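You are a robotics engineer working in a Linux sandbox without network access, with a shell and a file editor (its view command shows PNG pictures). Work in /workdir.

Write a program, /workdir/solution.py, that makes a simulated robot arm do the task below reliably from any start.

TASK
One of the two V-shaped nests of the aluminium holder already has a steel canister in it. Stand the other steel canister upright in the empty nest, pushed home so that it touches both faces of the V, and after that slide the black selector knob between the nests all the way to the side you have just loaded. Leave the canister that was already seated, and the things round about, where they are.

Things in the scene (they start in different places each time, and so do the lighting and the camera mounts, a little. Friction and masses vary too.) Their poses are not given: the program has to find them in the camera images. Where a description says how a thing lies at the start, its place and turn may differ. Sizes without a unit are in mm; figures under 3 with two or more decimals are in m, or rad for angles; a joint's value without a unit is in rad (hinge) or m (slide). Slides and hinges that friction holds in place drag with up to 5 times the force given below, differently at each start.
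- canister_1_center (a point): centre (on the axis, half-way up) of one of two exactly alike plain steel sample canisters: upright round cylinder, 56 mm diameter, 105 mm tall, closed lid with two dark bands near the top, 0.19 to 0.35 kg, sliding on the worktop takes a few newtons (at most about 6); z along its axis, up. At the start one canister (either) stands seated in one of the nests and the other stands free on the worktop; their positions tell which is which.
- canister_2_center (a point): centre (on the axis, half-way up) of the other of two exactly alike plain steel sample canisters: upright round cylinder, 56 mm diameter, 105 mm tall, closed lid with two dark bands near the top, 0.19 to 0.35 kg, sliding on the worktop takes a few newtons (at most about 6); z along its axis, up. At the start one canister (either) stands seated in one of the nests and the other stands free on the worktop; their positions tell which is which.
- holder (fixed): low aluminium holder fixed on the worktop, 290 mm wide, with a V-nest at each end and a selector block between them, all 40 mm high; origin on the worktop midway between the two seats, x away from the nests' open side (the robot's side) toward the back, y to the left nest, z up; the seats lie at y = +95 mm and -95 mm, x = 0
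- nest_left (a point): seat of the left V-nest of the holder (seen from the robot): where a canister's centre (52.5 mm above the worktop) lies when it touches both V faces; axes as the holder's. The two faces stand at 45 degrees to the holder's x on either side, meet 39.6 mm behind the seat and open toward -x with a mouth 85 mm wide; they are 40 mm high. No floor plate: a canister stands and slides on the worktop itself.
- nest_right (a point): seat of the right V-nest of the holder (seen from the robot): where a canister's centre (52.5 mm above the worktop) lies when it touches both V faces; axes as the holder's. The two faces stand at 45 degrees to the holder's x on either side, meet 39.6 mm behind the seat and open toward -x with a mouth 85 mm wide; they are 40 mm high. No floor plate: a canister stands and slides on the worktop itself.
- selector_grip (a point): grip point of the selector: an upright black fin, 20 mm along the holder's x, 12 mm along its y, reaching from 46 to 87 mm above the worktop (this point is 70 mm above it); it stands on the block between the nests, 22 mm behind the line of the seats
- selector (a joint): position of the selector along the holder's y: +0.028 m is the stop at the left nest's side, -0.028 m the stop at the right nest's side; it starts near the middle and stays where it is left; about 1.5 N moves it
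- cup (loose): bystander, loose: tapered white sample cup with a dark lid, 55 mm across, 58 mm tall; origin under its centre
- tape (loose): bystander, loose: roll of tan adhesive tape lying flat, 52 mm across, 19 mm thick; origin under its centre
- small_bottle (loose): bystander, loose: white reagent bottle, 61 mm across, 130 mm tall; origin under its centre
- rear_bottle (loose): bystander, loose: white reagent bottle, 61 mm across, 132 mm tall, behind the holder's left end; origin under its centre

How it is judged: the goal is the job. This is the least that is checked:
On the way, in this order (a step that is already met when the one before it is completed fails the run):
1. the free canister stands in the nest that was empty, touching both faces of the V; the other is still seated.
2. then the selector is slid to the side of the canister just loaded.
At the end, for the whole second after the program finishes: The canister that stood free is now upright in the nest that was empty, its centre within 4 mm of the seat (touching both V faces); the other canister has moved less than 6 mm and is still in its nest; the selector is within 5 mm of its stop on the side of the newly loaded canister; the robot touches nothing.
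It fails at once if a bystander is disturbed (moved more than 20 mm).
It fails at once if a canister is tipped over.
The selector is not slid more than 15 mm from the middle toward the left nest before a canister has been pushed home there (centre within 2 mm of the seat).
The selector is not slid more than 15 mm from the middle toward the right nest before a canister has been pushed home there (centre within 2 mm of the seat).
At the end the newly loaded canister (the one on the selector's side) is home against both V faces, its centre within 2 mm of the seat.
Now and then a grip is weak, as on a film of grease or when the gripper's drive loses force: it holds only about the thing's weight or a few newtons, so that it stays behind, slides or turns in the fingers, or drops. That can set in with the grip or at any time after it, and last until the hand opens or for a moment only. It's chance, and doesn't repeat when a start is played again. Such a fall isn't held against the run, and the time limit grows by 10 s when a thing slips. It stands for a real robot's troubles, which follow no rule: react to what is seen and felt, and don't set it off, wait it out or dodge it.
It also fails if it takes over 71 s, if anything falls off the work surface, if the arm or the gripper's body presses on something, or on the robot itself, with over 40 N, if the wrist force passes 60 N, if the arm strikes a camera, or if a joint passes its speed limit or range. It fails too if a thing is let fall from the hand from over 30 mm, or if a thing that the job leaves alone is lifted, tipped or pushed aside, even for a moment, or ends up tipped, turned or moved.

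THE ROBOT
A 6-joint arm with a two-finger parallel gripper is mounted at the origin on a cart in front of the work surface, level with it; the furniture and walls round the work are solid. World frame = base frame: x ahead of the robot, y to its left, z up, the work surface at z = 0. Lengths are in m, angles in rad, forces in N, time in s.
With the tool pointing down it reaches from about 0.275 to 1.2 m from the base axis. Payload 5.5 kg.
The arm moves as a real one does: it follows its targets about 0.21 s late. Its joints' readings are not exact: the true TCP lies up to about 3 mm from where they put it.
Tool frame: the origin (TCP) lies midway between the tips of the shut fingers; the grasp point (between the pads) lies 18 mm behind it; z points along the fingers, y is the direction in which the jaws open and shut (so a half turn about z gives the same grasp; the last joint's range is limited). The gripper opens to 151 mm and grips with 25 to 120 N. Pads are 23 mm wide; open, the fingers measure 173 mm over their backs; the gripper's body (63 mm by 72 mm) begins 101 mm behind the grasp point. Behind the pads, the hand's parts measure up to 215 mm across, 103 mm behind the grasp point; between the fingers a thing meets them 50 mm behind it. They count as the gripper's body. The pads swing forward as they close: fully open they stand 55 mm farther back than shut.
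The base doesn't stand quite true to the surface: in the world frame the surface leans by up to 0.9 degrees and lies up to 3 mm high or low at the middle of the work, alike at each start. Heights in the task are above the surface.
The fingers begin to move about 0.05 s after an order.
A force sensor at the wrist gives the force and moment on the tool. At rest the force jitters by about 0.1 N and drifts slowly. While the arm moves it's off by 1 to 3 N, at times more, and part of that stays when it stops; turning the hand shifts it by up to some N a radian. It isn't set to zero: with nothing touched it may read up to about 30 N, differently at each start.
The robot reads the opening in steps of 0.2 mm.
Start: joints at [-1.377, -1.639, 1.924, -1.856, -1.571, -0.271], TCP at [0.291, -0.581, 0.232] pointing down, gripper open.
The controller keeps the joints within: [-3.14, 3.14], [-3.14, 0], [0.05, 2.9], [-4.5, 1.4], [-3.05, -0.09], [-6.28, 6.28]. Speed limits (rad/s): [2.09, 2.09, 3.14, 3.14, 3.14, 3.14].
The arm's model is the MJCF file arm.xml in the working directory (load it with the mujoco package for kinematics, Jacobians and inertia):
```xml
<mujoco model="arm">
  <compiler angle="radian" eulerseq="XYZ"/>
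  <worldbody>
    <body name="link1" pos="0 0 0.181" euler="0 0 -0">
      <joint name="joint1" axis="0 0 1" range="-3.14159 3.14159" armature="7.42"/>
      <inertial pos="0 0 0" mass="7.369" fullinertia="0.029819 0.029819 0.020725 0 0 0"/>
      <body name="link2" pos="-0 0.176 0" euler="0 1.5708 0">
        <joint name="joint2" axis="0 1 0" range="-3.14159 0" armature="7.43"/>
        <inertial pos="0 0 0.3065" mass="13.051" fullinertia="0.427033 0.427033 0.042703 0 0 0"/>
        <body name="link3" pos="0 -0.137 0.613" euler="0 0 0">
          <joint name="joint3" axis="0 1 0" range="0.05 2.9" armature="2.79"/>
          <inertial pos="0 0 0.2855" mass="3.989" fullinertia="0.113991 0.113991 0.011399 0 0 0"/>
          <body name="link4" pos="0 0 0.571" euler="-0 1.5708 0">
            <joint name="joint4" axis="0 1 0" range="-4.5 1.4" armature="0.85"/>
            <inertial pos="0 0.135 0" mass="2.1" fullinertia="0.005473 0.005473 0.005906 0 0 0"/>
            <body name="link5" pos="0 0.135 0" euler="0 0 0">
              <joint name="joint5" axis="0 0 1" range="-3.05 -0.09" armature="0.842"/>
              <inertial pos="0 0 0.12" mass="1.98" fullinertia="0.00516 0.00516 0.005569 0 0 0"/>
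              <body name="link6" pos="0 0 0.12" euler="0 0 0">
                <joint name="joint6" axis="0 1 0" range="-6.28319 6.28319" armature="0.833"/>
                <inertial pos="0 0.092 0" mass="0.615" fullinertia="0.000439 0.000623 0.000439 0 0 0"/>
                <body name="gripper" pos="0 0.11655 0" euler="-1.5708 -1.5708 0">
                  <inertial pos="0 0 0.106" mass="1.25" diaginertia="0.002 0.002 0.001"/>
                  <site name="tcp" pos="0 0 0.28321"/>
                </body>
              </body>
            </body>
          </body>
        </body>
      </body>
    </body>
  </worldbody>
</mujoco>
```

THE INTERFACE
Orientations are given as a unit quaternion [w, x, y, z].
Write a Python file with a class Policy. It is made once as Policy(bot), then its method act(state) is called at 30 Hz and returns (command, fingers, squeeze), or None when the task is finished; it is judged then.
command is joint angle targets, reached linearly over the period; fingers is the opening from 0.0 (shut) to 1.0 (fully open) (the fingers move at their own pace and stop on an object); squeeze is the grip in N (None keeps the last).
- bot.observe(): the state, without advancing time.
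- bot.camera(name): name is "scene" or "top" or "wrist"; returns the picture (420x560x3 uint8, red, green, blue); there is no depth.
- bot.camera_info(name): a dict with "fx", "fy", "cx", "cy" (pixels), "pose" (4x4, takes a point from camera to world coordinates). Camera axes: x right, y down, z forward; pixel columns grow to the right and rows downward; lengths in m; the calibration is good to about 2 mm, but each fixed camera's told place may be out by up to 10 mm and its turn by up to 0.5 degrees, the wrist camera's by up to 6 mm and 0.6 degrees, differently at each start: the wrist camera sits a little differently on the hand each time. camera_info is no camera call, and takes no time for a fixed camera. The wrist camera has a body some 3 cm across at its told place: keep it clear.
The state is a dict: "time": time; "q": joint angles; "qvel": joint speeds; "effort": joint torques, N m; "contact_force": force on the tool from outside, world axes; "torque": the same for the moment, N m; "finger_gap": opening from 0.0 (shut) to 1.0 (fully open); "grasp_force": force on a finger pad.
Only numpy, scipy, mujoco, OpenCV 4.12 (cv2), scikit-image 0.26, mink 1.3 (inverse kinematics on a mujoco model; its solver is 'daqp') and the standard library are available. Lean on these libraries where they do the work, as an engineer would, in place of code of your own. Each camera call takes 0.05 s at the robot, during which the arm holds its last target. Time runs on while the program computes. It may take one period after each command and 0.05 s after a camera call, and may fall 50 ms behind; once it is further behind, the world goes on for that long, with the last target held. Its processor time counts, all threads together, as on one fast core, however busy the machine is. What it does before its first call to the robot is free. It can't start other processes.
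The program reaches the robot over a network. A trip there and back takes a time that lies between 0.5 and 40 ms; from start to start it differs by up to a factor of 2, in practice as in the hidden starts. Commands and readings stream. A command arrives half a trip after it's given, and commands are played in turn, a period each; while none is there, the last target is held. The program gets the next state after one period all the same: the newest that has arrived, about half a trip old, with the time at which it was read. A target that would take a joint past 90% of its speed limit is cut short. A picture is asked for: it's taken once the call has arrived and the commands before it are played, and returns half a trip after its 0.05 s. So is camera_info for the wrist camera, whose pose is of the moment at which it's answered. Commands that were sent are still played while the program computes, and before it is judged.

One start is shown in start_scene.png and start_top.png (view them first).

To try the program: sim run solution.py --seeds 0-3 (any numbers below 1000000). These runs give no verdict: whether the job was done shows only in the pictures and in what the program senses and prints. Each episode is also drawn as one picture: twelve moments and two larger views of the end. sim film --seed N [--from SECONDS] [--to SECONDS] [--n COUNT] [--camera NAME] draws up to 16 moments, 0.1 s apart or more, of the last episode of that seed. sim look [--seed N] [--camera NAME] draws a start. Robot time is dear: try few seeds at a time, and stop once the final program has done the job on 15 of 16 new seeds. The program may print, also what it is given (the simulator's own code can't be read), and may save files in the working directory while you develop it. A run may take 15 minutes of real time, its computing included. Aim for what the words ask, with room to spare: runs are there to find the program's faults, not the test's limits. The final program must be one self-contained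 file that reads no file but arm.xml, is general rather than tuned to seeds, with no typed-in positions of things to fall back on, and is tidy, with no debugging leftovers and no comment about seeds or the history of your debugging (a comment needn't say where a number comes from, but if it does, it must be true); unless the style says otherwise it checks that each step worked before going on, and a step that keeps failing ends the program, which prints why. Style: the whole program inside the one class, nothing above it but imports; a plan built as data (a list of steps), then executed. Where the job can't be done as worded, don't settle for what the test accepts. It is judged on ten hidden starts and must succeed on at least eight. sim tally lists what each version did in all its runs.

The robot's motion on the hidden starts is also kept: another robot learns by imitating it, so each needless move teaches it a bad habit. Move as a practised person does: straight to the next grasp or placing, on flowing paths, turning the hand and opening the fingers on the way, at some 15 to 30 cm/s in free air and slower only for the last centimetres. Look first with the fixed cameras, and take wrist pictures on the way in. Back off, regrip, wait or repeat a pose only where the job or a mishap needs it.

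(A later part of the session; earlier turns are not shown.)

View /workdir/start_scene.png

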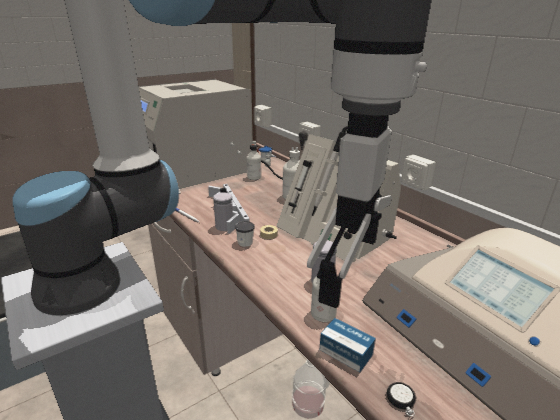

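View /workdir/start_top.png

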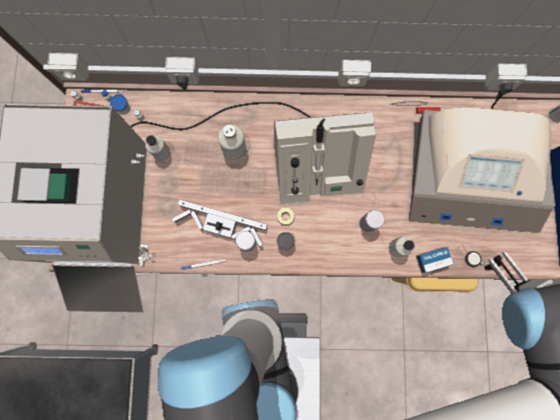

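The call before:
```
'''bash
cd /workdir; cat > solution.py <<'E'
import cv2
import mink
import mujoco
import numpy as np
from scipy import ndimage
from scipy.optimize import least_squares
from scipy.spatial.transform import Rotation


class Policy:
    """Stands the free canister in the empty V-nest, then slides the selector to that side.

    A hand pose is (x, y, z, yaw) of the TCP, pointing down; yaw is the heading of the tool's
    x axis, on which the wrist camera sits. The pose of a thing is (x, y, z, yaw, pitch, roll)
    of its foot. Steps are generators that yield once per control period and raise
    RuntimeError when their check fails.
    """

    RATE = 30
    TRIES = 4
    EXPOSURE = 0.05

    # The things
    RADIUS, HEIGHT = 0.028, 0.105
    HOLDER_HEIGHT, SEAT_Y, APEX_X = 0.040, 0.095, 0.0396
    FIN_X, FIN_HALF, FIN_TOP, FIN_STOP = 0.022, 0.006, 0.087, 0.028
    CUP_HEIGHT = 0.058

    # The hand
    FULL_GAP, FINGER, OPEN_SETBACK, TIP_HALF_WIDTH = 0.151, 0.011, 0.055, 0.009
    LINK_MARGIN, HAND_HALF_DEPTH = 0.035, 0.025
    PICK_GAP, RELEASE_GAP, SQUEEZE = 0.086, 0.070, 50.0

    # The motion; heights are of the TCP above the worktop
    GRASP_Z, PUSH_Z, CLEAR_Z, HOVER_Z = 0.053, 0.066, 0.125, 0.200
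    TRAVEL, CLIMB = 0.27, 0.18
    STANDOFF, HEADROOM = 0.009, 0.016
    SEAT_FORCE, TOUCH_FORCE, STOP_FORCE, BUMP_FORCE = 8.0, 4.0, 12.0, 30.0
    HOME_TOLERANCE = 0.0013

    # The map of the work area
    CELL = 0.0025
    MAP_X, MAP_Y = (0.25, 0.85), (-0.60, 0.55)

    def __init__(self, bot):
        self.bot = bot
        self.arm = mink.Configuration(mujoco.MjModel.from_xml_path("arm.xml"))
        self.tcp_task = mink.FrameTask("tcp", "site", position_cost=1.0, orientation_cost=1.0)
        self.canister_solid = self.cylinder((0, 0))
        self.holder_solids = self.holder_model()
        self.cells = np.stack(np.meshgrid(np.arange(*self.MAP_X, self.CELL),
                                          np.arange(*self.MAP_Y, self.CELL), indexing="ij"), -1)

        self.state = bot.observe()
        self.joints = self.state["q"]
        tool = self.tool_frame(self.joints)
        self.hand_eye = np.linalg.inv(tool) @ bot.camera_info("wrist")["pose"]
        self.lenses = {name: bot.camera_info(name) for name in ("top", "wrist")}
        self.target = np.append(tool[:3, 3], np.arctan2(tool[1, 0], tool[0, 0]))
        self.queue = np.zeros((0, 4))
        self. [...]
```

View /workdir/m.png

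View /workdir/m2.png

```text
0 t0.36 side 1 sc 1.00 next 0.54 pick -21 place -1 lift 0.056 clr 0.054 edge 0.250 [3.  0.8 2. ]
1 t0.37 side -1 sc 0.99 next 0.55 pick -15 place -0 lift 0.056 clr 0.065 edge 0.250 [ 4.5  0.7 -0.6]
2 t0.39 side -1 sc 1.00 next 0.63 pick 18 place 1 lift 0.056 clr 0.069 edge 0.250 [2.4 6.1 1.1]
3 t0.39 side -1 sc 0.94 next 0.69 pick -24 place -29 lift 0.074 clr 0.069 edge 0.250 [-0.2  2.1  2.5]
4 t0.39 side 1 sc 0.87 next 0.59 pick 6 place -1 lift 0.056 clr 0.075 edge 0.250 [-1.2  2.  -4.1]
5 t0.54 side 1 sc 0.91 next 0.58 pick 51 place 46 lift 0.056 clr 0.042 edge 0.335 [-3.8  0.4 -2.5]
6 t0.35 side -1 sc 0.84 next 0.65 pick -3 place -0 lift 0.056 clr 0.070 edge 0.250 [0.1 0.3 4.1]
7 t0.36 side 1 sc 1.00 next 0.65 pick -24 place -0 lift 0.056 clr 0.077 edge 0.250 [0.4 3.6 1.9]
8 t0.36 side -1 sc 0.80 next 0.59 pick -27 place 0 lift 0.056 clr 0.074 edge 0.340 
9 t0.36 side 1 sc 0.98 next 0.67 pick 21 place -1 lift 0.056 clr 0.074 edge 0.250 
10 t0.37 side -1 sc 0.90 next 0.67 pick 15 place -0 lift 0.056 clr 0.069 edge 0.250 
11 t0.37 side 1 sc 1.00 next 0.55 pick 30 place -1 lift 0.056 clr 0.062 edge 0.250 
12 t0.35 side 1 sc 0.59 next 0.50 pick -39 place 1 lift 0.056 clr 0.044 edge 0.250 
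13 t0.32 side 1 sc 1.00 next 0.60 pick 6 place -0 lift 0.056 clr 0.055 edge 0.250 
14 t0.34 side 1 sc 0.99 next 0.66 pick 12 place 1 lift 0.056 clr 0.063 edge 0.250 
15 t0.36 side 1 sc 0.88 next 0.57 pick -24 place -1 lift 0.056 clr 0.070 edge 0.250 
16 t0.35 side -1 sc 0.97 next 0.57 pick -27 place -1 lift 0.074 clr 0.069 edge 0.250 
17 t0.34 side -1 sc 0.98 next 0.66 pick 3 place 2 lift 0.074 clr 0.103 edge 0.250 
18 t0.37 side 1 sc 1.00 next 0.59 pick 3 place -0 lift 0.056 clr 0.069 edge 0.250 
19 t0.36 side -1 sc 0.97 next 0.67 pick 18 place 1 lift 0.074 clr 0.074 edge 0.250 
20 t0.34 side 1 sc 0.98 next 0.60 pick -33 place -1 lift 0.056 clr 0.059 edge 0.250 
21 t0.37 side -1 sc 0.99 next 0.62 pick 57 place 26 lift 0.056 clr 0.069 edge 0.250 
22 t0.36 side -1 sc 1.00 next 0.57 pick 12 place -1 lift 0.056 clr 0.071 edge 0.250 
23 t0.36 side -1 sc 1.00 next 0.59 pick 15 place -1 lift 0.056 clr 0.103 edge 0.250 
24 t0.31 side 1 sc 0.91 next 0.73 pick 12 place -1 lift 0.056 clr 0.073 edge 0.250 
25 t0.33 side 1 sc 1.00 next 0.66 pick -3 place -0 lift 0.074 clr 0.089 edge 0.250 
26 t0.31 side -1 sc 1.00 next 0.67 pick 0 place 22 lift 0.056 clr 0.061 edge 0.250 
27 t0.36 side 1 sc 1.00 next 0.67 pick 18 place 0 lift 0.056 clr 0.065 edge 0.250 
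28 t0.34 side -1 sc 1.00 next 0.57 pick -30 place 1 lift 0.056 clr 0.067 edge 0.250 
29 t0.33 side -1 sc 0.99 next 0.73 pick 6 place -0 lift 0.056 clr 0.137 edge 0.250 
30 t0.36 side -1 sc 0.84 next 0.60 pick -3 place -1 lift 0.056 clr 0.110 edge 0.250 
31 t0.35 side 1 sc 0.99 next 0.70 pick -30 place 1 lift 0.056 clr 0.064 edge 0.250 
32 t0.33 side 1 sc 1.00 next 0.65 pick 45 place 1 lift 0.056 clr 0.064 edge 0.250 
33 t0.52 side 1 sc 0.96 next 0.65 pick 12 place 1 lift 0.056 clr 0.031 edge 0.343 
34 t0.36 side 1 sc 1.00 next 0.65 pick -36 place -12 lift 0.056 clr 0.014 edge 0.250 
35 t0.37 side 1 sc 0.87 next 0.64 pick 3 place 0 lift 0.056 clr 0.052 edge 0.250 
36 t0.36 side -1 sc 1.00 next 0.62 pick -24 place -1 lift 0.056 clr 0.058 edge 0.250 
37 t0.39 side 1 sc 1.00 next 0.64 pick 6 place 1 lift 0.056 clr 0.068 edge 0.250 
38 t0.37 side 1 sc 1.00 next 0.76 pick -21 place -0 lift 0.056 clr 0.053 edge 0.250 
39 t0.39 side -1 sc 1.00 next 0.62 pick 18 place 1 lift 0.056 clr 0.065 edge 0.345 
40 t0.41 side 1 sc 1.00 next 0.68 pick -3 place 1 lift 0.056 clr 0.045 edge 0.345 
41 t0.33 side -1 sc 0.98 next 0.67 pick 3 place -1 lift 0.056 clr 0.051 edge 0.250 
42 t0.37 side 1 sc 0.98 next 0.83 pick -81 place -54 lift 0.056 clr 0.056 edge 0.338 
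43 t0.35 side 1 sc 1.00 next 0.59 pick -9 place 1 lift 0.056 clr 0.066 edge 0.250 
44 t0.37 side -1 sc 0.90 next 0.72 pick 3 place 1 lift 0.056 clr 0.113 edge 0.250 
45 t0.37 side -1 sc 0.98 next 0.62 pick -21 place 1 lift 0.056 clr 0.060 edge 0.343 
46 t0.35 side 1 sc 0.94 next 0.59 pick 39 place 1 lift 0.056 clr 0.076 edge 0.250 
47 t0.36 side -1 sc 0.96 next 0.69 pick 36 place 0 lift 0.056 clr 0.071 edge 0.250 
48 t0.37 side -1 sc 1.00 next 0.63 pick 18 place 0 lift 0.056 clr 0.059 edge 0.250 
49 t0.35 side 1 sc 0.99 next 0.64 pick -9 place -1 lift 0.056 clr 0.069 edge 0.250 
50 t0.36 side -1 sc 1.00 next 0.70 pick -21 place -0 lift 0.056 clr 0.072 edge 0.250 
51 t0.36 side 1 sc 0.92 next 0.72 pick 12 place 1 lift 0.056 clr 0.074 edge 0.250 
52 t0.34 side -1 sc 1.00 next 0.64 pick -36 place 1 lift 0.056 clr 0.061 edge 0.250 
53 t0.37 side 1 sc 1.00 next 0.58 pick -24 place 1 lift 0.056 clr 0.064 edge 0.275 
54 t0.39 side 1 sc 0.69 next 0.58 pick -42 place -17 lift 0.056 clr 0.065 edge 0.250 
55 t0.36 side 1 sc 0.96 next 0.63 pick 6 place -1 lift 0.056 clr 0.071 edge 0.250 
56 t0.40 side 1 sc 1.00 next 0.63 pick 57 place -1 lift 0.056 clr 0.051 edge 0.250 
57 t0.37 side -1 sc 0.99 next 0.63 pick 18 place 1 lift 0.074 clr 0.118 edge 0.250 
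58 t0.36 side -1 sc 1.00 next 0.60 pick -15 place 0 lift 0.056 clr 0.070 edge 0.250 
59 t0.37 side -1 sc 0.98 next 0.63 pick 6 place 0 lift 0.056 clr 0.131 edge 0.250 
60 t0.39 side -1 sc 1.00 next 0.68 pick -45 place 1 lift 0.074 clr 0.085 edge 0.345 
61 t0.35 side 1 sc 0.99 next 0.68 pick 15 place -0 lift 0.056 clr 0.070 edge 0.250 
62 t0.38 side 1 sc 1.00 next 0.59 pick -33 place -0 lift 0.074 clr 0.073 edge 0.250 
63 t0.43 side -1 sc 1.00 next 0.70 pick 30 place 8 lift 0.056 clr 0.006 edge 0.250 
64 t0.39 side 1 sc 0.98 next 0.61 pick -21 place 0 lift 0.056 clr 0.076 edge 0.250 
65 t0.39 side 1 sc 1.00 next 0.53 pick -33 place 0 lift 0.056 clr 0.029 edge 0.250 
66 t0.39 side -1 sc 0.80 next 0.65 pick 21 place -0 lift 0.056 clr 0.102 edge 0.250 
67 t0.44 side 1 sc 1.00 next 0.69 pick -27 place 1 lift 0.056 clr 0.048 edge 0.343
```

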